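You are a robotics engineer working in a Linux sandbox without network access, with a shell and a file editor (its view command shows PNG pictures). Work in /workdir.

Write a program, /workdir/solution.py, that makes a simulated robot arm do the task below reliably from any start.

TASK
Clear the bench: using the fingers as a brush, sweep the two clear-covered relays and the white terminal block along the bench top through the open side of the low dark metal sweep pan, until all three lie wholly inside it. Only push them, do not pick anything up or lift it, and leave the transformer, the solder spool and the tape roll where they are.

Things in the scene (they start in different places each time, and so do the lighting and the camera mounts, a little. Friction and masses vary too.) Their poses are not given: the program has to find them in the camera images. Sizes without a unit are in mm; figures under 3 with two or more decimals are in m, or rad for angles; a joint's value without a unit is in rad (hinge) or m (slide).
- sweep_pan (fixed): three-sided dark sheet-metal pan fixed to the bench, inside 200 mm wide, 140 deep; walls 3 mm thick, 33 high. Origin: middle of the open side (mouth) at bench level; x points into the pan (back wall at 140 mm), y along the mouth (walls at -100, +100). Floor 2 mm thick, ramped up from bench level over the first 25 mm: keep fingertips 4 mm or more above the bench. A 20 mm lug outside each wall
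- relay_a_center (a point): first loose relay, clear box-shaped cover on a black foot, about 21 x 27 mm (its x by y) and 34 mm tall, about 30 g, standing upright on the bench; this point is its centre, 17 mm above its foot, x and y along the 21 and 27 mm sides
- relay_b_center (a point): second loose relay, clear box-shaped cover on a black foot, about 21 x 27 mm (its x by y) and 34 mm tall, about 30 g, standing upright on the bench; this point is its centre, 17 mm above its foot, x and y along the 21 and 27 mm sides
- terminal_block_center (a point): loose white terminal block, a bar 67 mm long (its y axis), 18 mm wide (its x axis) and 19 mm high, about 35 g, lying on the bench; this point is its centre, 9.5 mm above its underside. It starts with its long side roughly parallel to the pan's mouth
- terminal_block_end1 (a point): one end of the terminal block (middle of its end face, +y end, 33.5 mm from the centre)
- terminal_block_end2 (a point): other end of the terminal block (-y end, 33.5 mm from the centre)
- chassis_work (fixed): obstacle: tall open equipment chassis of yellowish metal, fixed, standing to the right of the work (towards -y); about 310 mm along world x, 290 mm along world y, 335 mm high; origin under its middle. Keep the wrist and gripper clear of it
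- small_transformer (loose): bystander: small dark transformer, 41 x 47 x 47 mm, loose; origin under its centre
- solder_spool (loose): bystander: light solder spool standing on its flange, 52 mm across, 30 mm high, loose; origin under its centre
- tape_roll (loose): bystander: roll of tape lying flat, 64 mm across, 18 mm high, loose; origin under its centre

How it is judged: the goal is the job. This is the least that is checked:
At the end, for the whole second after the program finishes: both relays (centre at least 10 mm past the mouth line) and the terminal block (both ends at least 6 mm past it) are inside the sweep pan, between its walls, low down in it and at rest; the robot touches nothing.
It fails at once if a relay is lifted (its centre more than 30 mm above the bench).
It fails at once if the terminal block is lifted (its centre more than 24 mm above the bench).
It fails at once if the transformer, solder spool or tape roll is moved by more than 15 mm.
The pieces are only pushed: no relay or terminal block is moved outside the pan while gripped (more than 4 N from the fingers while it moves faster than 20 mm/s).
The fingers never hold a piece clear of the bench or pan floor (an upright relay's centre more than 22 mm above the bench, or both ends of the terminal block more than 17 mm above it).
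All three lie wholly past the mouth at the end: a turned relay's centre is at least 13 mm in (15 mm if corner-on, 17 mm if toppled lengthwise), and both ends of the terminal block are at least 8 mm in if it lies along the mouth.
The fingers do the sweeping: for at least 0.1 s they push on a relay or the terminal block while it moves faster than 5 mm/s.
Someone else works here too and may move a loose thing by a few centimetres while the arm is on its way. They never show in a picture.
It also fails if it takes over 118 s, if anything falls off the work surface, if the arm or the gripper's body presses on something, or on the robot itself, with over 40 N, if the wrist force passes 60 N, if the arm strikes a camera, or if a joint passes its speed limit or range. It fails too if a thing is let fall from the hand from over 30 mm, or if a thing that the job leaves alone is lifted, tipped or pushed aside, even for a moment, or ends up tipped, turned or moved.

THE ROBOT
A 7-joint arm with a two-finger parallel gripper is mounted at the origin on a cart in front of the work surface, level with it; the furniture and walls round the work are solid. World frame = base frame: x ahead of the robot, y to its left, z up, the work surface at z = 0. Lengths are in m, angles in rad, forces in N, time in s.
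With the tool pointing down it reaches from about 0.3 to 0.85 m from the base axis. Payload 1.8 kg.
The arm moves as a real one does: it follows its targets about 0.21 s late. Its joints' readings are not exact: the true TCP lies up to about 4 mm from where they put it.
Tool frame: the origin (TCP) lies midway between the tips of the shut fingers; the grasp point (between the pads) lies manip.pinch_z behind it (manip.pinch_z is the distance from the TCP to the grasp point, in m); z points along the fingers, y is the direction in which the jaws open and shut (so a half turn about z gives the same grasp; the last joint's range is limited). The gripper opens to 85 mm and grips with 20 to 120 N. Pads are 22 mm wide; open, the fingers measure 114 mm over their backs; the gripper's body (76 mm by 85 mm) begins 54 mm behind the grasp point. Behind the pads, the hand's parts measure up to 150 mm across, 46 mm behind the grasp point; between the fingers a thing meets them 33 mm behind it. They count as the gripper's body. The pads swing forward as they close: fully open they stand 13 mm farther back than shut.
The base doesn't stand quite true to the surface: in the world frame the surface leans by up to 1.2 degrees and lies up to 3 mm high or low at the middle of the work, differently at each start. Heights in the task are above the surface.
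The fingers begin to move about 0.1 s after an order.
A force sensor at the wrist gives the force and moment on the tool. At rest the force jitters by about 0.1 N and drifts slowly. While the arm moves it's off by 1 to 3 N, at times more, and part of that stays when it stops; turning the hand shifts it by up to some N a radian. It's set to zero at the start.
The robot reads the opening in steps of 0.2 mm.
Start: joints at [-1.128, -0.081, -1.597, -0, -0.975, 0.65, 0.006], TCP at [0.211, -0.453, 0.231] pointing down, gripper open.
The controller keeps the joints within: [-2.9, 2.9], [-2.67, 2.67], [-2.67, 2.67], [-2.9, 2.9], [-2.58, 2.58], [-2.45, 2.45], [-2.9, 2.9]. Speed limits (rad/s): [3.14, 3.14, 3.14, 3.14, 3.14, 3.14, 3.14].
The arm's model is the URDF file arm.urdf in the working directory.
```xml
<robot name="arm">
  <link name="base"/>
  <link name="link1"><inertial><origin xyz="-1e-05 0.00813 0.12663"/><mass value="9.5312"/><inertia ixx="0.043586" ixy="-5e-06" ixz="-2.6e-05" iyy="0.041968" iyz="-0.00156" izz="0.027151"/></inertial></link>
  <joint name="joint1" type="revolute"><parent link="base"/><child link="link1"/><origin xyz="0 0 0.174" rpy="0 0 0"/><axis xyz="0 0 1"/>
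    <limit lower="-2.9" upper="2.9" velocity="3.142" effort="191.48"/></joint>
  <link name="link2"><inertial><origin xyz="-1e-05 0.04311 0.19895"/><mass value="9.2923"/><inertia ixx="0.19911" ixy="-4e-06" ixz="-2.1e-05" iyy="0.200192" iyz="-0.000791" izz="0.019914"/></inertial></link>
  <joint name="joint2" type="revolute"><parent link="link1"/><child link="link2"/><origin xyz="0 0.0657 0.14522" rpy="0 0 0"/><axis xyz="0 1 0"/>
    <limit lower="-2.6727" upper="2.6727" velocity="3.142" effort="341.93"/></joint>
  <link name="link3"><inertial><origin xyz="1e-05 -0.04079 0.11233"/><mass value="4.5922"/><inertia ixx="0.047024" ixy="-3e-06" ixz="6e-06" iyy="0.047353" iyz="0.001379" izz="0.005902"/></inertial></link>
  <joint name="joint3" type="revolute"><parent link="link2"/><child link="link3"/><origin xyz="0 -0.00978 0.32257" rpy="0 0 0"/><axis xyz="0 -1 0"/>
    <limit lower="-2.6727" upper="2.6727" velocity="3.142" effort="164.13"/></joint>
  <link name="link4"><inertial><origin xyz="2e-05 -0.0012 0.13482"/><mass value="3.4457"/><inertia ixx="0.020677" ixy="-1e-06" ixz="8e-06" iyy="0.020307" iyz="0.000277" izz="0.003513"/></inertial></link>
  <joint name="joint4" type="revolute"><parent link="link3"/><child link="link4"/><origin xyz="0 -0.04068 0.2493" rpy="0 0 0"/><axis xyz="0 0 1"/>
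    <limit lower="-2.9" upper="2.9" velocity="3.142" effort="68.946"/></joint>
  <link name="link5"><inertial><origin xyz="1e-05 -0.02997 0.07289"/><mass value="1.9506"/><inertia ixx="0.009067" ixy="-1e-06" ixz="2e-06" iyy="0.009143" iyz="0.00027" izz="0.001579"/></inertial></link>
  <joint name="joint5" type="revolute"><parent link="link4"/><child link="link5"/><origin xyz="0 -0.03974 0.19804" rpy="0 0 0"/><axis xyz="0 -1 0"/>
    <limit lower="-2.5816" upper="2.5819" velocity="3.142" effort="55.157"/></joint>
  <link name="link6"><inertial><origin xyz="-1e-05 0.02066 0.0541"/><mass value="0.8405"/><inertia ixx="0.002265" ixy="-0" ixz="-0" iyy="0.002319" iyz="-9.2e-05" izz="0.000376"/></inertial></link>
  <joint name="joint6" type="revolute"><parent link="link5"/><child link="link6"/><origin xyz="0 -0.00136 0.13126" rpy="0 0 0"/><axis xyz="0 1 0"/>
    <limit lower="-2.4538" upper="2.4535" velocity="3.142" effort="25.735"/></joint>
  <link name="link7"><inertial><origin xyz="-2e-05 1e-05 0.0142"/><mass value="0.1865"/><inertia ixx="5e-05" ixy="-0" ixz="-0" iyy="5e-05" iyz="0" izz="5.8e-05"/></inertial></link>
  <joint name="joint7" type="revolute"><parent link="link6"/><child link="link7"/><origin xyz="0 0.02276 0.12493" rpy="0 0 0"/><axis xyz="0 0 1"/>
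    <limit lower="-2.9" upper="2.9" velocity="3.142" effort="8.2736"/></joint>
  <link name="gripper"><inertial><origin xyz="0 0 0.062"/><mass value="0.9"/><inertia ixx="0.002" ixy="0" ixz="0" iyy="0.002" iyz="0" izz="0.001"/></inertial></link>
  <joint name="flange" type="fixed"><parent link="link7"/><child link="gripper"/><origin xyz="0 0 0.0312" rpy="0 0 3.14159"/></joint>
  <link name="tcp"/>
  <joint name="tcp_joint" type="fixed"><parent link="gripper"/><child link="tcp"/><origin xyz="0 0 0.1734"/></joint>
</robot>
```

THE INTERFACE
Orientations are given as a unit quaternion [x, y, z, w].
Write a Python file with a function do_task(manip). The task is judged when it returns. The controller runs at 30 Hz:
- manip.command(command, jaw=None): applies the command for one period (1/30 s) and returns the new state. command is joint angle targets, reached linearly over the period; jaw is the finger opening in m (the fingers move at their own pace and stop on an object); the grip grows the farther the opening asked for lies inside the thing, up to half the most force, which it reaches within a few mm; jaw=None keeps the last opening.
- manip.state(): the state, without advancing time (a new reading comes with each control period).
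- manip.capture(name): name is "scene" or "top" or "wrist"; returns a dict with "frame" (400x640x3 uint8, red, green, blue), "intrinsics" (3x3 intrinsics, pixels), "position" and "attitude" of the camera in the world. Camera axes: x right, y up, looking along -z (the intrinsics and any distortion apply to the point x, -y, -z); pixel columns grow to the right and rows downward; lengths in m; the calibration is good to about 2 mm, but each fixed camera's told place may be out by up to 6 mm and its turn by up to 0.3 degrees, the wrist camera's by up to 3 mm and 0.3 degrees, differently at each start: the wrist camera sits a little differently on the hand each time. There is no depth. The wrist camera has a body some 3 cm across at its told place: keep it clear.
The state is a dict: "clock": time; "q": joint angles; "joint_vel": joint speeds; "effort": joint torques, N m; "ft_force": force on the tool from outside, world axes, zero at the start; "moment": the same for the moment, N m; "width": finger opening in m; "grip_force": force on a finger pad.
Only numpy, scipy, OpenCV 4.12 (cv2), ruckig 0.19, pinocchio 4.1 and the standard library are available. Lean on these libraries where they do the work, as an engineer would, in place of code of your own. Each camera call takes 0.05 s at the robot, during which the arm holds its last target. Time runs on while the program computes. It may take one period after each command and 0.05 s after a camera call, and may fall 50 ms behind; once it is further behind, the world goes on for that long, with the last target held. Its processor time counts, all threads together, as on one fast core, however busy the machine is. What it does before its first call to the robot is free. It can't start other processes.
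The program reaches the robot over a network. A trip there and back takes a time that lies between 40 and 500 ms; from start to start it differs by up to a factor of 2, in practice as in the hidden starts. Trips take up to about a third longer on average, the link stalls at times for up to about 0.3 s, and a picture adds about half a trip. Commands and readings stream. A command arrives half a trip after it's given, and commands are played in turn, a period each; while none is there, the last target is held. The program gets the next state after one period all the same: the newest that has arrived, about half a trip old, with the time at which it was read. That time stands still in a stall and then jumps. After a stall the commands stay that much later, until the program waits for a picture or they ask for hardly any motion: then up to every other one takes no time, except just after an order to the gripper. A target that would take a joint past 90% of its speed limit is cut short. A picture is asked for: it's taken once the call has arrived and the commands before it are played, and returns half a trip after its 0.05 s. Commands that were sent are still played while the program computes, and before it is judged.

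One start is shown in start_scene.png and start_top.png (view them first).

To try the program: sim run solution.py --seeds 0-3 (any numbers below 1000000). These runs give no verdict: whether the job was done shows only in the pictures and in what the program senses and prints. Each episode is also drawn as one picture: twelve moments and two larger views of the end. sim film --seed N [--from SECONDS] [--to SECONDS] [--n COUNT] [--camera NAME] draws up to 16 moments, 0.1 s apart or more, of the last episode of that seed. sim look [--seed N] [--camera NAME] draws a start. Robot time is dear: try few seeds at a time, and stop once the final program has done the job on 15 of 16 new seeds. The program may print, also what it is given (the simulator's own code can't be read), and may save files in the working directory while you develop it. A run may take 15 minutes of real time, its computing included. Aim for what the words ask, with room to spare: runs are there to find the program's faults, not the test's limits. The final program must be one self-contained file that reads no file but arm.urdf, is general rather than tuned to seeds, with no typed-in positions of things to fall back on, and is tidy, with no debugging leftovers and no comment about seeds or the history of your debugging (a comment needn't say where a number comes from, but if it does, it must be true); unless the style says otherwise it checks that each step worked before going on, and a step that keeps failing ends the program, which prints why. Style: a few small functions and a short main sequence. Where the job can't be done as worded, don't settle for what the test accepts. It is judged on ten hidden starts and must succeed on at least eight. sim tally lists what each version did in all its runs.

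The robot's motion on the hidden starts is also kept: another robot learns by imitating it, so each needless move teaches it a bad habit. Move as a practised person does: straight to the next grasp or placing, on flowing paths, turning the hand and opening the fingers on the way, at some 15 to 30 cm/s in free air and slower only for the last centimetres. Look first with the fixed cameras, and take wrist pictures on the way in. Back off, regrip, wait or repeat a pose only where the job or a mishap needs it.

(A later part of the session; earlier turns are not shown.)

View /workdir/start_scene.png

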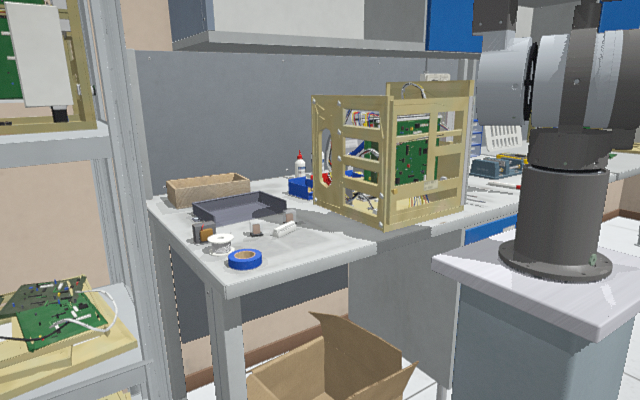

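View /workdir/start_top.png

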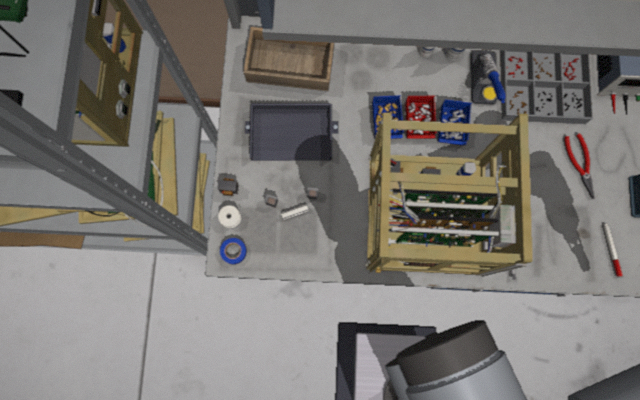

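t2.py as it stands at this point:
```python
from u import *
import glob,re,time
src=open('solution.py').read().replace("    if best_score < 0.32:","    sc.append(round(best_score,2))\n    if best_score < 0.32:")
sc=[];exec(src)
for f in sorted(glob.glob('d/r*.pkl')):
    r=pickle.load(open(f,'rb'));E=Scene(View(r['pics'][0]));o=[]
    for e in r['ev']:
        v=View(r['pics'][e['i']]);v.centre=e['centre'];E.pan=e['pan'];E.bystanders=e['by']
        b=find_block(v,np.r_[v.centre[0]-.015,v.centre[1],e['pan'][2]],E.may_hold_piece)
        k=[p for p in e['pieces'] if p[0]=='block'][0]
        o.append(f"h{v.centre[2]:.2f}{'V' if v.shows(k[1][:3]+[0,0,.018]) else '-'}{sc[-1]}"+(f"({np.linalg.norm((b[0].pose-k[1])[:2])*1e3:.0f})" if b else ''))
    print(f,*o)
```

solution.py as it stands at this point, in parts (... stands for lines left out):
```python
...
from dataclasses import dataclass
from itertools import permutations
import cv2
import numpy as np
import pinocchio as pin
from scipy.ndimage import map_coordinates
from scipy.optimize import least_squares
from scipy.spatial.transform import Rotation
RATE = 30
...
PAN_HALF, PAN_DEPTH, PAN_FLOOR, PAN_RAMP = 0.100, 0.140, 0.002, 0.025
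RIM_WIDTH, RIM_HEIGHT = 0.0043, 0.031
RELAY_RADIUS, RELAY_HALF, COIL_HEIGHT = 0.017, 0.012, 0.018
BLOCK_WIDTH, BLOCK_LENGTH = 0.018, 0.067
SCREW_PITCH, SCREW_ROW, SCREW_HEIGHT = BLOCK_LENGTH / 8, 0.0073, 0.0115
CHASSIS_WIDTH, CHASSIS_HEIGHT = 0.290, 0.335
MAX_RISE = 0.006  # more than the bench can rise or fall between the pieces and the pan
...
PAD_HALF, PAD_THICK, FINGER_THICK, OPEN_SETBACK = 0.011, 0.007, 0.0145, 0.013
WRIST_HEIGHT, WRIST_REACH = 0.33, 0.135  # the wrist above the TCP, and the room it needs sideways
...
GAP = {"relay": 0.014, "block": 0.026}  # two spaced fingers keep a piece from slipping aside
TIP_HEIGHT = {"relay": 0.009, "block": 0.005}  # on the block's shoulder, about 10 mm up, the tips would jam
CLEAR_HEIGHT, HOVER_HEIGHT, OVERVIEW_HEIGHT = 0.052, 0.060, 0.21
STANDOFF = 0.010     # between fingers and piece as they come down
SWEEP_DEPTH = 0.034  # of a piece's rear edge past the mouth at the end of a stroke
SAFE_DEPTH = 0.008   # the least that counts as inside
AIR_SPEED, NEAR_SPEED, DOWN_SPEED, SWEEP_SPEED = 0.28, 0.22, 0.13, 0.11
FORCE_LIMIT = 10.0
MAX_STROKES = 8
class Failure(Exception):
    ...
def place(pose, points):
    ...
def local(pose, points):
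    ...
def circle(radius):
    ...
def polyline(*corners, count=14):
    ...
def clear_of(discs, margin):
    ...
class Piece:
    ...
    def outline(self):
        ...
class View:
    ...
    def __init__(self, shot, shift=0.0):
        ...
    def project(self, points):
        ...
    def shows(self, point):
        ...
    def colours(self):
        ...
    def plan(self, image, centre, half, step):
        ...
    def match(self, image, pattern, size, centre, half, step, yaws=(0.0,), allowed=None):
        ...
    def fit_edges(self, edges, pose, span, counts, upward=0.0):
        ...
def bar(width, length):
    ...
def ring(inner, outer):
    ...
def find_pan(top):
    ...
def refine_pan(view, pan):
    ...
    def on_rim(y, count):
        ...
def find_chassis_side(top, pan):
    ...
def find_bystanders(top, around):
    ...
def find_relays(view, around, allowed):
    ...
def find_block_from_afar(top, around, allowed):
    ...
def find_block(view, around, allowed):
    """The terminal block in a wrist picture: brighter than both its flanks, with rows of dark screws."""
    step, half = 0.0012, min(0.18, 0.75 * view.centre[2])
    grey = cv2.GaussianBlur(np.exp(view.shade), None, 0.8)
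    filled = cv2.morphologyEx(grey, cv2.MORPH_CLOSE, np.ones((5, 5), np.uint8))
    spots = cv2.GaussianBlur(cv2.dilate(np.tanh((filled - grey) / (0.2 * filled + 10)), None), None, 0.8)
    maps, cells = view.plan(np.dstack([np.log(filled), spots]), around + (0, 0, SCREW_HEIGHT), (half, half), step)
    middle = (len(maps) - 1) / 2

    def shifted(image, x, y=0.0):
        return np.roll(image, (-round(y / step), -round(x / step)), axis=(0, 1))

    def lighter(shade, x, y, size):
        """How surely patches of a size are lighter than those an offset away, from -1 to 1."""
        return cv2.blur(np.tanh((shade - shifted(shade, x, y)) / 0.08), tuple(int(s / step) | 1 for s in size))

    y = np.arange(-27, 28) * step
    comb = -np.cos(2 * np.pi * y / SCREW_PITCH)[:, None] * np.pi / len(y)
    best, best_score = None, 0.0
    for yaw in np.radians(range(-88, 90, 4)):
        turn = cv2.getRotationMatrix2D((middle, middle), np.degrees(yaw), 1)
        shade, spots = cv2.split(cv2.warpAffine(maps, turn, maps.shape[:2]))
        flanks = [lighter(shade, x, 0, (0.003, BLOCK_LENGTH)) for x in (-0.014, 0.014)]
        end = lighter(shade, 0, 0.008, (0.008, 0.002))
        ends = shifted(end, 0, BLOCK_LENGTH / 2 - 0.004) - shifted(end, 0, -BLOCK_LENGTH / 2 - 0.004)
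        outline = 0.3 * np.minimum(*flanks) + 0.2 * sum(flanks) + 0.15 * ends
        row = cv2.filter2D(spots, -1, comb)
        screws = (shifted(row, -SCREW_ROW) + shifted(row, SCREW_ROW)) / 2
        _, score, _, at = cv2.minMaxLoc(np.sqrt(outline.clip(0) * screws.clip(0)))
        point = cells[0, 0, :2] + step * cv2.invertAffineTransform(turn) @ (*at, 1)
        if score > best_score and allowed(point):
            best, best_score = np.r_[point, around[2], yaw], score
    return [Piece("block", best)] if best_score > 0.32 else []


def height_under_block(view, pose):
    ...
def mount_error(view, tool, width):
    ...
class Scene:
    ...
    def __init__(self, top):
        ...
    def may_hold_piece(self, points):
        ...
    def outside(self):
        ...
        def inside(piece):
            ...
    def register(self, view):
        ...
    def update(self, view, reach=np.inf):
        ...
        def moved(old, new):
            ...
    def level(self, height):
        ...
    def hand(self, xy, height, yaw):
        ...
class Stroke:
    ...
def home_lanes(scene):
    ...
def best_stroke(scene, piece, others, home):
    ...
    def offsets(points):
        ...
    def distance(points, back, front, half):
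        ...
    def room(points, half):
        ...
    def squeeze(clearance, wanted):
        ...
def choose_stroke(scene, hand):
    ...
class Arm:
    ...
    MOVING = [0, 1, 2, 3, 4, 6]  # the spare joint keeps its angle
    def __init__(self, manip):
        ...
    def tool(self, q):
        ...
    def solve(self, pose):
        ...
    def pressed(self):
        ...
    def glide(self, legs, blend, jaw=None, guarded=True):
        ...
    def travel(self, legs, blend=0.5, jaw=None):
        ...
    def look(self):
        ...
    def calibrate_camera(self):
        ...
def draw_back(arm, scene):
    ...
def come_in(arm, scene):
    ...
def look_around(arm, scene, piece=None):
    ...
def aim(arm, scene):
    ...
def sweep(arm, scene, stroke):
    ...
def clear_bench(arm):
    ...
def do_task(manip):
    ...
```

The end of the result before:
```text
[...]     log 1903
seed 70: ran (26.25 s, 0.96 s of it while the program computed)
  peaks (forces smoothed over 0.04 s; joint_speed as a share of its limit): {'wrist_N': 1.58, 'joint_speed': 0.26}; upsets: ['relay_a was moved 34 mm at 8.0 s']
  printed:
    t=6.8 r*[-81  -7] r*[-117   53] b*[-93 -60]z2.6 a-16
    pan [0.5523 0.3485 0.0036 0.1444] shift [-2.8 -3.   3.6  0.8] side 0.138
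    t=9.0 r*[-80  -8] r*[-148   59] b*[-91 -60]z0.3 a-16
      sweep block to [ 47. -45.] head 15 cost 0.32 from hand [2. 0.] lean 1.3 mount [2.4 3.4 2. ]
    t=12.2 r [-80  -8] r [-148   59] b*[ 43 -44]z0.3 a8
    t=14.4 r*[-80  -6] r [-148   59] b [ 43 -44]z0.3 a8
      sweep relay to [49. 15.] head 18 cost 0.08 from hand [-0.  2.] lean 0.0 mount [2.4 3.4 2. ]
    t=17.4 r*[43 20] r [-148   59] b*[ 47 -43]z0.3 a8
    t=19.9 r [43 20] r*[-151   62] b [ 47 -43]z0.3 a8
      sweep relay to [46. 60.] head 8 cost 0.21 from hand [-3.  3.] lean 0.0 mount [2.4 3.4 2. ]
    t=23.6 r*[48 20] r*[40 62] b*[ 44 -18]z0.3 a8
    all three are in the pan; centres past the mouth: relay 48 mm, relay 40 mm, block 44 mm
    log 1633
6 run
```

```bash
cd /workdir; python3 - <<'E'
s=open('solution.py').read()
def rep(a,b):
    global s
    assert a in s,a
    s=s.replace(a,b)
rep('''    return [Piece("block", best)] if best_score > 0.32 else []''','''    if best_score < 0.32 or np.linalg.norm(best[:2] - view.centre[:2]) > 0.52 * view.centre[2]:
        return []  # seen too obliquely, the screws are easily miscounted
    return [Piece("block", best)]''')
open('solution.py','w').write(s)
E
python3 t2.py 2>&1 | head -0; sed -n '1,45p;150,700p' solution.py; awk 'length>120' solution.py | wc -l
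```

```text
"""Sweep two relays and a terminal block into the pan, one brush stroke each.

The top camera gives the layout, and a wrist picture on the way in fixes the pan and the
bench's height. A wrist picture above each piece aims its stroke; another at the end of
the stroke checks that the piece is in.
Poses of things are (x, y, z, yaw) in the world frame, in m and rad.
"""
from dataclasses import dataclass
from itertools import permutations

import cv2
import numpy as np
import pinocchio as pin
from scipy.ndimage import map_coordinates
from scipy.optimize import least_squares
from scipy.spatial.transform import Rotation

RATE = 30

# Sizes of things
PAN_HALF, PAN_DEPTH, PAN_FLOOR, PAN_RAMP = 0.100, 0.140, 0.002, 0.025
RIM_WIDTH, RIM_HEIGHT = 0.0043, 0.031
RELAY_RADIUS, RELAY_HALF, COIL_HEIGHT = 0.017, 0.012, 0.018
BLOCK_WIDTH, BLOCK_LENGTH = 0.018, 0.067
SCREW_PITCH, SCREW_ROW, SCREW_HEIGHT = BLOCK_LENGTH / 8, 0.0073, 0.0115
CHASSIS_WIDTH, CHASSIS_HEIGHT = 0.290, 0.335
MAX_RISE = 0.006  # more than the bench can rise or fall between the pieces and the pan

# Sizes of the hand
PAD_HALF, PAD_THICK, FINGER_THICK, OPEN_SETBACK = 0.011, 0.007, 0.0145, 0.013
WRIST_HEIGHT, WRIST_REACH = 0.33, 0.135  # the wrist above the TCP, and the room it needs sideways

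# The strokes
GAP = {"relay": 0.014, "block": 0.026}  # two spaced fingers keep a piece from slipping aside
TIP_HEIGHT = {"relay": 0.009, "block": 0.005}  # on the block's shoulder, about 10 mm up, the tips would jam
CLEAR_HEIGHT, HOVER_HEIGHT, OVERVIEW_HEIGHT = 0.052, 0.060, 0.21
STANDOFF = 0.010     # between fingers and piece as they come down
SWEEP_DEPTH = 0.034  # of a piece's rear edge past the mouth at the end of a stroke
SAFE_DEPTH = 0.008   # the least that counts as inside
AIR_SPEED, NEAR_SPEED, DOWN_SPEED, SWEEP_SPEED = 0.28, 0.22, 0.13, 0.11
FORCE_LIMIT = 10.0
MAX_STROKES = 8


class Failure(Exception):
        span, counts = np.array(span), np.array(counts)
        for _ in range(3):
            axes = [np.linspace(-s, s, count) for s, count in zip(span, counts)]
            poses = pose + np.stack(np.meshgrid(*axes), axis=-1).reshape(-1, 4)
            a, b = (map_coordinates(self.shade, self.project(place(poses, side)).T[::-1], order=1, cval=np.nan)
                    for side in (light, dark))
            contrast = np.nan_to_num(np.tanh((a - b) / 0.35)).mean(axis=0)
            best = np.argmax(contrast + upward * poses[:, 2])
            pose, span, counts = poses[best], 2 * span / (counts - 1).clip(1), counts.clip(1, 5)
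        return pose, contrast[best]


def bar(width, length):
    return lambda x, y: (np.abs(x) < width / 2) & (np.abs(y) < length / 2)


def ring(inner, outer):
    return lambda x, y: (np.hypot(x, y) >= inner) & (np.hypot(x, y) < outer)


# ---------------------------------------------------------------- finding things

def find_pan(top):
    darkness = -np.log(top.rgb[..., 0] + 10)
    middle, score = top.match(darkness, bar(PAN_DEPTH + 0.012, 2 * PAN_HALF + 0.012), 0.125,
                              (0.6, 0.0, 0.015), (0.25, 0.55), 0.005, np.radians(range(-24, 25, 4)))
    if score < 0.5:
        raise Failure("the pan is not in the top picture")
    x, y, z, d = PAN_DEPTH + RIM_WIDTH, PAN_HALF + RIM_WIDTH, RIM_HEIGHT, 0.003
    edges = [(polyline((0, -y, 0), (0, y, 0), count=30), (-d, 0, 0)),
             (polyline((x, -y, z), (x, y, z), count=20), (d, 0, 0)),
             (polyline((0, y, z), (x, y, z), count=20), (0, d, 0)),
             (polyline((0, -y, z), (x, -y, z), count=20), (0, -d, 0))]
    guess = np.r_[place(middle, (-x / 2, 0, 0))[0, :2], 0.0, middle[3]]
    return top.fit_edges(edges, guess, (0.014, 0.014, 0, 0.08), (11, 11, 1, 11))[0]


def refine_pan(view, pan):
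    """The pan's pose from a wrist picture; its apparent width gives the height of the bench."""
    d, reach, inset = 0.0007, 0.065, 0.0007  # the dark walls' edges show a little inside the true ones

    def on_rim(y, count):
        return polyline((0.004, y, RIM_HEIGHT), (reach, y, RIM_HEIGHT), count=count)

    mouth = [(polyline((0, -0.09, 0), (0, 0.09, 0), count=40), (-d, 0, 0))]
    walls = []
    for side in (-1, 1):
        foot, rim = side * (PAN_HALF - inset), side * (PAN_HALF + RIM_WIDTH - inset)
        front = side * (PAN_HALF + 0.0025)
        walls += [(on_rim(rim, 30), (0, side * d, 0)),
                  (on_rim(rim - side * 0.005, 20), (0, side * d, 0)),       # the rolled rim's inner edge
                  (on_rim(rim + side * 0.005, 15), (0, -side * 0.002, 0)),  # and no further edge beyond it
                  (polyline((0, front, 0.003), (0, front, 0.028), count=12), (-d, side * d / 2, 0)),
                  (polyline((0.002, foot, 0), (PAN_RAMP, foot, PAN_FLOOR), (reach, foot, PAN_FLOOR), count=10),
                   (0, -side * d, 0))]
    pan, _ = view.fit_edges(mouth, pan, (0.018, 0, 0, 0.03), (51, 1, 1, 21))
    # Shadows along the walls can only make the pan look narrower, and so lower, than it is.
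    pan, _ = view.fit_edges(walls, pan, (0, 0.020, 0.009, 0), (1, 85, 21, 1), upward=4.0)
    pan, contrast = view.fit_edges(mouth + walls, pan, (0.001, 0.0006, 0.001, 0.005), (5, 3, 3, 3))
    if contrast < 0.25:
        raise Failure("the pan's edges do not show in the wrist picture")
    return pan


def find_chassis_side(top, pan):
    """World y of the chassis's side that faces the work."""
    red, green, blue = top.colours()
    yellow = ((green - blue > 0.06) & (red - green < 0.06)).astype(np.float32)
    plan, cells = top.plan(yellow, pan[:3] - (0.1, 0.35, 0), (0.2, 0.25), 0.002)
    rows = np.flatnonzero((plan > 0.5).sum(axis=1) * 0.002 > 0.08)
    if not len(rows):
        raise Failure("the chassis is not in the top picture")
    return cells[rows[-1], 0, 1]


def find_bystanders(top, around):
    """Tape roll, transformer and spool, as discs (x, y, radius) on the bench."""
    red, _, blue = top.colours()
    winding = cv2.dilate((red - blue).clip(0.1, 0.16), np.ones((11, 11), np.uint8))
    hole = cv2.morphologyEx(top.shade, cv2.MORPH_BLACKHAT, np.ones((7, 7), np.uint8))
    models = [("tape roll", blue - red, ring(0.019, 0.033), 0.039, 0.018, 0.032),
              ("transformer", 10 * winding - top.shade, ring(0, 0.025), 0.036, 0.030, 0.030),
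              ("spool", hole, ring(0, 0.0055), 0.020, 0.030, 0.026)]
    found = []
    for name, image, pattern, size, z, radius in models:
        pose, score = top.match(image, pattern, size, np.r_[around[:2], z], (0.16, 0.22), 0.002,
                                allowed=clear_of(found, 0.015))
        if score < 0.5:
            raise Failure(f"the {name} is not in the top picture")
        found.append((*pose[:2], radius))
    return np.array(found)


def find_relays(view, around, allowed):
    """Relays, by the copper coil that shows through the cover."""
    red, green, blue = view.colours()
    copper = np.where(green - blue > 1.2 * (red - green), 0, red - green).astype(np.float32)
    plan, cells = view.plan(np.dstack([copper, red - blue]), around + (0, 0, COIL_HEIGHT), (0.17, 0.2), 0.001)
    mask = cv2.GaussianBlur(plan[..., 0], None, 1.0) > 0.024
    _, labels, stats, centroids = cv2.connectedComponentsWithStats(mask.astype(np.uint8))
    blobs = []
    for label in np.flatnonzero((stats[:, 4] > 90) & (stats[:, 2:4].max(axis=1) < 45)):
        point, area = cells[0, 0, :2] + centroids[label] * 0.001, stats[label, 4]
        muted = np.median(plan[labels == label, 1]) < 0.15  # the cover pales the copper; bare windings are vivid
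        if muted and allowed(point):
            blobs.append((area, Piece("relay", np.r_[point, around[2], 0.0])))
    return [piece for _, piece in sorted(blobs, key=lambda blob: -blob[0])[:2]]


def find_block_from_afar(top, around, allowed):
    """The terminal block, as a bright bar."""
    bright = cv2.morphologyEx(top.shade, cv2.MORPH_TOPHAT, np.ones((15, 15), np.uint8)).clip(0, 0.3)
    pose, score = top.match(bright, bar(0.015, BLOCK_LENGTH), 0.04, around + (0, 0, 0.016), (0.12, 0.15), 0.002,
                            np.radians(range(-48, 49, 4)), allowed)
    return [Piece("block", np.r_[pose[:2], around[2], pose[3]])] if score > 0.35 else []


def find_block(view, around, allowed):
    """The terminal block in a wrist picture: brighter than both its flanks, with rows of dark screws."""
    step, half = 0.0012, min(0.18, 0.75 * view.centre[2])
    grey = cv2.GaussianBlur(np.exp(view.shade), None, 0.8)
    filled = cv2.morphologyEx(grey, cv2.MORPH_CLOSE, np.ones((5, 5), np.uint8))
    spots = cv2.GaussianBlur(cv2.dilate(np.tanh((filled - grey) / (0.2 * filled + 10)), None), None, 0.8)
    maps, cells = view.plan(np.dstack([np.log(filled), spots]), around + (0, 0, SCREW_HEIGHT), (half, half), step)
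    middle = (len(maps) - 1) / 2

    def shifted(image, x, y=0.0):
        return np.roll(image, (-round(y / step), -round(x / step)), axis=(0, 1))

    def lighter(shade, x, y, size):
        """How surely patches of a size are lighter than those an offset away, from -1 to 1."""
        return cv2.blur(np.tanh((shade - shifted(shade, x, y)) / 0.08), tuple(int(s / step) | 1 for s in size))

    y = np.arange(-27, 28) * step
    comb = -np.cos(2 * np.pi * y / SCREW_PITCH)[:, None] * np.pi / len(y)
    best, best_score = None, 0.0
    for yaw in np.radians(range(-88, 90, 4)):
        turn = cv2.getRotationMatrix2D((middle, middle), np.degrees(yaw), 1)
        shade, spots = cv2.split(cv2.warpAffine(maps, turn, maps.shape[:2]))
        flanks = [lighter(shade, x, 0, (0.003, BLOCK_LENGTH)) for x in (-0.014, 0.014)]
        end = lighter(shade, 0, 0.008, (0.008, 0.002))
        ends = shifted(end, 0, BLOCK_LENGTH / 2 - 0.004) - shifted(end, 0, -BLOCK_LENGTH / 2 - 0.004)
        outline = 0.3 * np.minimum(*flanks) + 0.2 * sum(flanks) + 0.15 * ends
        row = cv2.filter2D(spots, -1, comb)
        screws = (shifted(row, -SCREW_ROW) + shifted(row, SCREW_ROW)) / 2
        _, score, _, at = cv2.minMaxLoc(np.sqrt(outline.clip(0) * screws.clip(0)))
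        point = cells[0, 0, :2] + step * cv2.invertAffineTransform(turn) @ (*at, 1)
        if score > best_score and allowed(point):
            best, best_score = np.r_[point, around[2], yaw], score
    if best_score < 0.32 or np.linalg.norm(best[:2] - view.centre[:2]) > 0.52 * view.centre[2]:
        return []  # seen too obliquely, the screws are easily miscounted
    return [Piece("block", best)]


def height_under_block(view, pose):
    """World z of the bench under the block, by the apparent pitch of its screws; None if they are unclear."""
    grey = cv2.GaussianBlur(np.exp(view.shade), None, 0.5)
    filled = cv2.morphologyEx(grey, cv2.MORPH_CLOSE, np.ones((5, 5), np.uint8))
    dark = cv2.GaussianBlur((1 - grey / filled) ** 2, None, 1.0)
    patch = np.stack(np.meshgrid(*[np.linspace(-0.0024, 0.0024, 25)] * 2, [0]), axis=-1).reshape(-1, 3)
    nominal = np.array([(x, (i - 3.5) * SCREW_PITCH, SCREW_HEIGHT) for x in (-SCREW_ROW, SCREW_ROW) for i in range(8)])
    screws = nominal.copy()
    for _ in range(4):
        pixels = view.project(place(pose, (screws[:, None] + patch).reshape(-1, 3)))
        mass = map_coordinates(dark, pixels.T[::-1], order=1).reshape(len(screws), -1) ** 2
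        mass = mass * np.exp(-(patch ** 2).sum(axis=1) / 0.0013 ** 2) + 1e-12
        screws += mass @ patch / mass.sum(axis=1, keepdims=True)
    drift = screws[:, 0] - nominal[:, 0]
    in_row = np.abs(drift - np.median(drift)) < 0.001
    terms = np.column_stack([nominal[:, 1], nominal[:, 0] > 0, nominal[:, 0] < 0])
    fit = least_squares(lambda p: in_row * (terms @ p - screws[:, 1]), (1, 0, 0), loss="cauchy", f_scale=0.0002)
    if view.centre[2] > 0.24 or np.sum(in_row & (np.abs(fit.fun) < 0.00025)) < 9:
        return None
    return pose[2] + (view.centre[2] - pose[2] - SCREW_HEIGHT) * (1 - 1 / fit.x[0])


def mount_error(view, tool, width):
    """Where the wrist camera really sits less its told place, in the tool frame.

    Found from where the tips of the open fingers show in its picture.
    """
    d, z, edges = 0.0004, -OPEN_SETBACK, []
    for side in (-1, 1):
        inner, outer = side * width / 2, side * (width / 2 + PAD_THICK)
        edges += [(polyline((-0.008, inner, z), (0.008, inner, z)), (0, -side * d, 0)),
                  (polyline((PAD_HALF, inner, z), (PAD_HALF, outer, z), count=7), (d, 0, 0))]
    edges = [(points @ tool.rotation.T, tool.rotation @ step) for points, step in edges]
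    seen, contrast = view.fit_edges(edges, np.r_[tool.translation, 0], (0.007, 0.005, 0.005, 0), (21, 17, 13, 1))
    if contrast < 0.4:
        raise Failure("the fingertips do not show in the wrist picture")
    return tool.rotation.T @ (tool.translation - seen[:3])


class Scene:
    """The layout of the bench: surveyed from above, then kept up to date from the wrist."""

    def __init__(self, top):
        self.pan = find_pan(top)
        self.bench = 0.0  # its height where the pieces lie; at the mouth it is the pan's z
        self.white = top.white
        self.chassis_side = find_chassis_side(top, self.pan)
        middle = place(self.pan, (-0.13, 0, 0))[0]
        self.bystanders = find_bystanders(top, middle)
        self.pieces = find_relays(top, middle, self.may_hold_piece)
        off_relays = clear_of([(*relay.pose[:2], RELAY_RADIUS) for relay in self.pieces], 0.015)
        self.pieces += find_block_from_afar(top, middle, lambda points: (
            self.may_hold_piece(points) & off_relays(points) & (local(self.pan, points)[..., 0] < -0.02)))

    def may_hold_piece(self, points):
        return (clear_of(self.bystanders, 0.008)(points) & (points[..., 1] > self.chassis_side + 0.02)
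                & (local(self.pan, points)[..., 0] < PAN_DEPTH))

    def outside(self):
        """The pieces that do not yet lie well inside the pan."""
        def inside(piece):
            x, y = local(self.pan, piece.outline()).T
            return x.min() > SAFE_DEPTH and abs(y.mean()) < PAN_HALF
        return [piece for piece in self.pieces if not inside(piece)]

    def register(self, view):
        """Fix the pan and pieces from the wrist; the rest moves by the shift that most of them share."""
        surveyed = {piece: piece.pose for piece in self.pieces}
        surveyed_pan, self.pan = self.pan, refine_pan(view, self.pan)
        self.bench = self.pan[2] - 0.001  # until it is measured, low is the safer side for the block
        self.white = view.white
        seen = self.update(view)
        shifts = [piece.pose - pose for piece, pose in surveyed.items() if piece in seen]
        shift = np.median(shifts + [self.pan - surveyed_pan], axis=0)[:2]
        self.bystanders[:, :2] += shift
        self.chassis_side += shift[1]
        for piece in set(surveyed) - set(seen):
            piece.pose[:2] += shift

    def update(self, view, reach=np.inf):
        """Take in a wrist picture; returns the pieces that it shows within reach of where they were."""
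        def moved(old, new):
            return np.linalg.norm((old.pose - new.pose)[:2])

        view.white = self.white  # a close picture of the pan would tint its own balance
        seen, around = [], np.r_[view.centre[0] - 0.015, view.centre[1], self.pan[2]]
        for kind, find in ("relay", find_relays), ("block", find_block):
            found = [new for new in find(view, around, self.may_hold_piece)
                     if view.shows(new.pose[:3] + (0, 0, COIL_HEIGHT))]
            known = [piece for piece in self.pieces if piece.kind == kind]
            pairs = min((list(zip(olds, news)) for olds in permutations(known) for news in permutations(found)),
                        key=lambda pairs: sum(moved(*pair) for pair in pairs))
            for old, new in pairs:
                found.remove(new)
                if moved(old, new) < reach:
                    old.pose = new.pose
                    seen.append(old)
            self.pieces += found
            seen += found
        for piece in self.outside():
            if piece.kind == "block" and piece in seen:
                self.level(height_under_block(view, piece.pose))
        return seen

    def level(self, height):
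        """Take in a height measured at the block; it outweighs the farther look at the pan if they clash."""
        if height is not None:
            self.bench = height
            if abs(height - self.pan[2]) > MAX_RISE:
                self.pan[2] = height

    def hand(self, xy, height, yaw):
        """A hand pose (x, y, z, yaw, lean); low beside the chassis the wrist leans away from it."""
        lean = np.clip((self.chassis_side + WRIST_REACH - xy[1]) / WRIST_HEIGHT, 0, 0.2)
        lean *= height < 0.1
        return np.array([xy[0], xy[1], self.pan[2] + height, yaw, lean])


# ---------------------------------------------------------------- choosing a stroke

@dataclass
class Stroke:
    piece: Piece
    start: np.ndarray  # of the TCP
    end: np.ndarray
    goal: np.ndarray   # of the piece
    heading: float
    cost: float


def home_lanes(scene):
    """Where across the pan each piece should end up: side by side, in their present order."""
    order = sorted(scene.pieces, key=lambda piece: local(scene.pan, piece.pose)[1])
    widths = np.array([0.076 if piece.kind == "block" else 0.046 for piece in order])
    return dict(zip(order, np.cumsum(widths) - widths / 2 - widths.sum() / 2))


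def best_stroke(scene, piece, others, home):
    """Of the straight strokes that take a piece into the pan, the one with the most room."""
    half_depth, half_width = (RELAY_HALF, RELAY_RADIUS) if piece.kind == "relay" else (BLOCK_WIDTH / 2, BLOCK_LENGTH / 2)
    lane = np.linspace(-0.07, 0.07, 29)
    x, y = local(scene.pan, piece.pose)
    slant = np.arctan2(lane - y, max(SWEEP_DEPTH + half_depth - x, 0.02))
    depth = np.maximum(SWEEP_DEPTH + half_depth + half_width * np.abs(np.sin(slant)), x + 0.02)
    goal = place(scene.pan, np.column_stack([depth, lane, 0 * lane]))[:, :2]
    way = goal - piece.pose[:2]
    length, heading = np.linalg.norm(way, axis=1), np.arctan2(way[:, 1], way[:, 0])
    along, across = way / length[:, None], way[:, ::-1] * (-1, 1) / length[:, None]

    def offsets(points):
        points = points[:, :2] - piece.pose[:2]
        return points @ along.T, np.abs(points @ across.T)

    def distance(points, back, front, half):
        """Signed distance from a box on each stroke's line to the nearest of the points."""
        ahead, aside = offsets(points)
        over = np.stack([np.maximum(back - ahead, ahead - front), aside - half])
        return (np.linalg.norm(over.clip(0), axis=0) + over.max(axis=0).clip(None, 0)).min(axis=0)

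    def room(points, half):
        return np.minimum(distance(points, start - PAD_HALF, end + PAD_HALF, half),
                          distance(points, 0, length + half_depth, half_width))

    def squeeze(clearance, wanted):
        return (1 - clearance / wanted).clip(0)

    brush = GAP[piece.kind] / 2 + FINGER_THICK
    ahead, aside = offsets(piece.outline())
    start = np.where(aside < brush, ahead, 0).min(axis=0) - STANDOFF - PAD_HALF
    end = length - half_depth - PAD_HALF
    bystanders = room(np.vstack([circle(radius) + (x, y, 0) for x, y, radius in scene.bystanders]), brush)
    walls = room(place(scene.pan, polyline((0, PAN_HALF, 0), (PAN_DEPTH, PAN_HALF, 0),
                                           (PAN_DEPTH, -PAN_HALF, 0), (0, -PAN_HALF, 0), count=30)), brush)
    cost = 0.5 * np.abs(slant) + 6 * np.abs(lane - home)
    cost += 4 * squeeze(bystanders, 0.025) ** 2 + 6 * squeeze(walls, 0.016) ** 2
    for other in others:
        half = brush - (0.004 if other.kind == "block" else 0)  # the fingers are slimmer low down
        cost += 2 * squeeze(distance(other.outline(), start - PAD_HALF, start + PAD_HALF, half), 0.005) ** 2
        cost += 0.25 * squeeze(room(other.outline(), half), 0.004)
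    cost[np.minimum(bystanders, walls) < 0] = np.inf
    i = cost.argmin()
    return Stroke(piece, piece.pose[:2] + start[i] * along[i], piece.pose[:2] + end[i] * along[i],
                  goal[i], heading[i], cost[i])


def choose_stroke(scene, hand):
    """The first stroke of the best order to sweep in, with a liking for one that starts near the hand."""
    homes, plans = home_lanes(scene), []
    for order in permutations(scene.outside()):
        layout, strokes = {piece: piece for piece in scene.pieces}, []
        for piece in order:
            del layout[piece]
            strokes.append(best_stroke(scene, piece, layout.values(), homes[piece]))
            layout[piece] = Piece(piece.kind, np.r_[strokes[-1].goal, 0, strokes[-1].heading])
        cost = sum(stroke.cost for stroke in strokes) + 4 * np.linalg.norm(strokes[0].start - hand[:2])
        plans.append((cost, strokes[0]))
    cost, stroke = min(plans, key=lambda plan: plan[0])
    if np.isinf(cost):
        raise Failure("a piece cannot be swept in without hitting a bystander or a wall of the pan")
    return stroke


# ---------------------------------------------------------------- the arm

class Arm:
    """Smooth Cartesian moves of the hand, and pictures from the camera on it."""

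    MOVING = [0, 1, 2, 3, 4, 6]  # the spare joint keeps its angle

    def __init__(self, manip):
        self.model = pin.buildModelFromUrdf("arm.urdf")
        self.data = self.model.createData()
        self.tcp = self.model.getFrameId("tcp")
        self.manip = manip
        self.q = np.array(manip.state()["q"])
        tool = self.tool(self.q)
        self.pose = np.r_[tool.translation, np.arctan2(tool.rotation[1, 0], tool.rotation[0, 0]), 0.0]
        self.mount = np.zeros(3)

    def tool(self, q):
        pin.framesForwardKinematics(self.model, self.data, np.asarray(q))
        return self.data.oMf[self.tcp].copy()

    def solve(self, pose):
        """Joint angles for a hand pose close to the present one."""
        wanted = Rotation.from_euler("xzx", [np.pi, pose[3], -pose[4]]).as_matrix()
        q = self.q.copy()
        for _ in range(3):
            tool = self.tool(q)
            error = np.r_[pose[:3] - tool.translation, pin.log3(wanted @ tool.rotation.T)]
            jacobian = pin.computeFrameJacobian(self.model, self.data, q, self.tcp, pin.LOCAL_WORLD_ALIGNED)
            q[self.MOVING] += np.linalg.lstsq(jacobian[:, self.MOVING], error, rcond=None)[0]
        if np.abs(q - self.q).max() > 2.5 / RATE:
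            raise Failure("the arm cannot follow the path")
        return q

    def pressed(self):
        return np.linalg.norm(self.manip.state()["ft_force"]) > FORCE_LIMIT

    def glide(self, legs, blend, jaw=None, guarded=True):
        """Flow through (pose, speed) legs, rounded off over blend seconds; False if it met something."""
        path = [self.pose]
        for pose, speed in legs:
            change = pose - path[-1]
            duration = max(np.linalg.norm(change[:3]) / speed, np.abs(change[3:]).max() / 1.2)
            path.extend(np.linspace(path[-1], pose, int(np.ceil(duration * RATE)) + 1)[1:])
        window = np.hanning(int(blend * RATE) + 2)[1:-1]
        path = np.pad(path, ((len(window) - 1,) * 2, (0, 0)), "edge")
        path = np.column_stack([np.convolve(axis, window / window.sum(), "valid") for axis in path.T])
        for tick, pose in enumerate(path):
            self.q, self.pose = self.solve(pose), pose
            self.manip.command(self.q, jaw if tick > 0.3 * RATE else None)  # the fingers wait to be clear
            if guarded and self.pressed():
                return False
        return True

    def travel(self, legs, blend=0.5, jaw=None):
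        if not self.glide(legs, blend, jaw):
            raise Failure("the hand met something in free air")

    def look(self):
        return View(self.manip.capture("wrist"), self.tool(self.q).rotation @ self.mount)

    def calibrate_camera(self):
        view, state = self.look(), self.manip.state()
        self.mount = mount_error(view, self.tool(state["q"]), state["width"])


# ---------------------------------------------------------------- the steps

def draw_back(arm, scene):
    """The leg that takes lowered fingers back from a piece and up; none if they are up already."""
    if arm.pose[2] > scene.pan[2] + CLEAR_HEIGHT - 0.005:
        return []
    return [(scene.hand(place(arm.pose[:4], (-0.04, 0, 0))[0], CLEAR_HEIGHT, arm.pose[3]), NEAR_SPEED)]


def come_in(arm, scene):
    """Fly over the chassis, and look at the pan and the pieces on the way down to the first one."""
    lane, yaw, gap = 0.0, scene.pan[3], None
    if len(scene.pieces) == 3 and scene.outside():
        stroke = choose_stroke(scene, place(scene.pan, (-0.13, -0.05, 0))[0])
        lane, yaw, gap = local(scene.pan, stroke.start)[1].clip(-0.05, 0.05), stroke.heading, GAP[stroke.piece.kind]
    yaw = np.clip(yaw, scene.pan[3] - 0.15, scene.pan[3] + 0.15)
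    goal = scene.hand(place(scene.pan, (-0.12, lane, 0))[0], OVERVIEW_HEIGHT, yaw)
    legs = []
    for y in scene.chassis_side - CHASSIS_WIDTH - 0.12, scene.chassis_side + 0.11:
        x, _, _, turn, _ = arm.pose + (goal - arm.pose) * min(1.0, (y - arm.pose[1]) / (goal[1] - arm.pose[1]))
        legs.append((np.array([x, y, CHASSIS_HEIGHT + 0.055, turn, 0.0]), AIR_SPEED))
    arm.travel(legs + [(goal, AIR_SPEED)], 0.9, gap)
    scene.register(arm.look())
    if len(scene.pieces) < 3:
        look_around(arm, scene)


def look_around(arm, scene, piece=None):
    """Rise and look over bench and pan until all pieces are known and the given one is seen again."""
    for back, height in (0.10, OVERVIEW_HEIGHT), (0.16, 0.13), (0.05, 0.13):
        above = scene.hand(place(scene.pan, (-back, 0, 0))[0], height, scene.pan[3])
        arm.glide(draw_back(arm, scene) + [(above, NEAR_SPEED)], 0.5, guarded=False)  # may start in contact
        seen = scene.update(arm.look())
        if len(scene.pieces) == 3 and (piece is None or piece in seen):
            return seen
    raise Failure(f"a {piece.kind if piece else 'piece'} is nowhere to be seen")


def aim(arm, scene):
    """Move above the next piece and plan its stroke from a fresh picture; None if all are in."""
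    seen = []
    for _ in range(5):
        if not scene.outside():
            return None
        stroke = choose_stroke(scene, arm.pose)
        if stroke.piece in seen:
            return stroke
        above = scene.hand(stroke.start, HOVER_HEIGHT, stroke.heading)
        arm.travel(draw_back(arm, scene) + [(above, NEAR_SPEED)], jaw=GAP[stroke.piece.kind])
        seen = scene.update(arm.look(), reach=0.07)
        if stroke.piece not in seen:
            seen = look_around(arm, scene, stroke.piece)
    raise Failure("the next piece keeps going out of sight")


def sweep(arm, scene, stroke):
    """Come down behind the piece, brush it into the pan and see where it has got to."""
    piece = stroke.piece
    tips, rise = TIP_HEIGHT[piece.kind], scene.bench - scene.pan[2]
    legs = [(scene.hand(stroke.start, CLEAR_HEIGHT - 0.004, stroke.heading), NEAR_SPEED),
            (scene.hand(stroke.start, tips + rise, stroke.heading), DOWN_SPEED),
            (scene.hand(stroke.end, tips + 0.75 * PAN_FLOOR, stroke.heading), SWEEP_SPEED)]
    if arm.glide(legs, 0.4, GAP[piece.kind]):
        piece.pose[:2] = stroke.goal
        if piece in scene.update(arm.look(), reach=0.04) and not arm.pressed():
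            return
    print(f"the stroke on a {piece.kind} went astray; looking again")
    look_around(arm, scene, piece)


def clear_bench(arm):
    scene = Scene(View(arm.manip.capture("top")))
    arm.calibrate_camera()
    come_in(arm, scene)
    for _ in range(MAX_STROKES):
        stroke = aim(arm, scene)
        if stroke is None:
            break
        sweep(arm, scene, stroke)
    arm.travel(draw_back(arm, scene))
    if scene.outside():
        raise Failure(f"a piece is still outside the pan after {MAX_STROKES} strokes")
    depths = (f"{piece.kind} {1000 * local(scene.pan, piece.pose)[0]:.0f} mm" for piece in scene.pieces)
    print("all three are in the pan; centres past the mouth:", ", ".join(depths))


def do_task(manip):
    cv2.setNumThreads(1)
    try:
        clear_bench(Arm(manip))
    except Failure as failure:
        print(f"stopped: {failure}")
1
```

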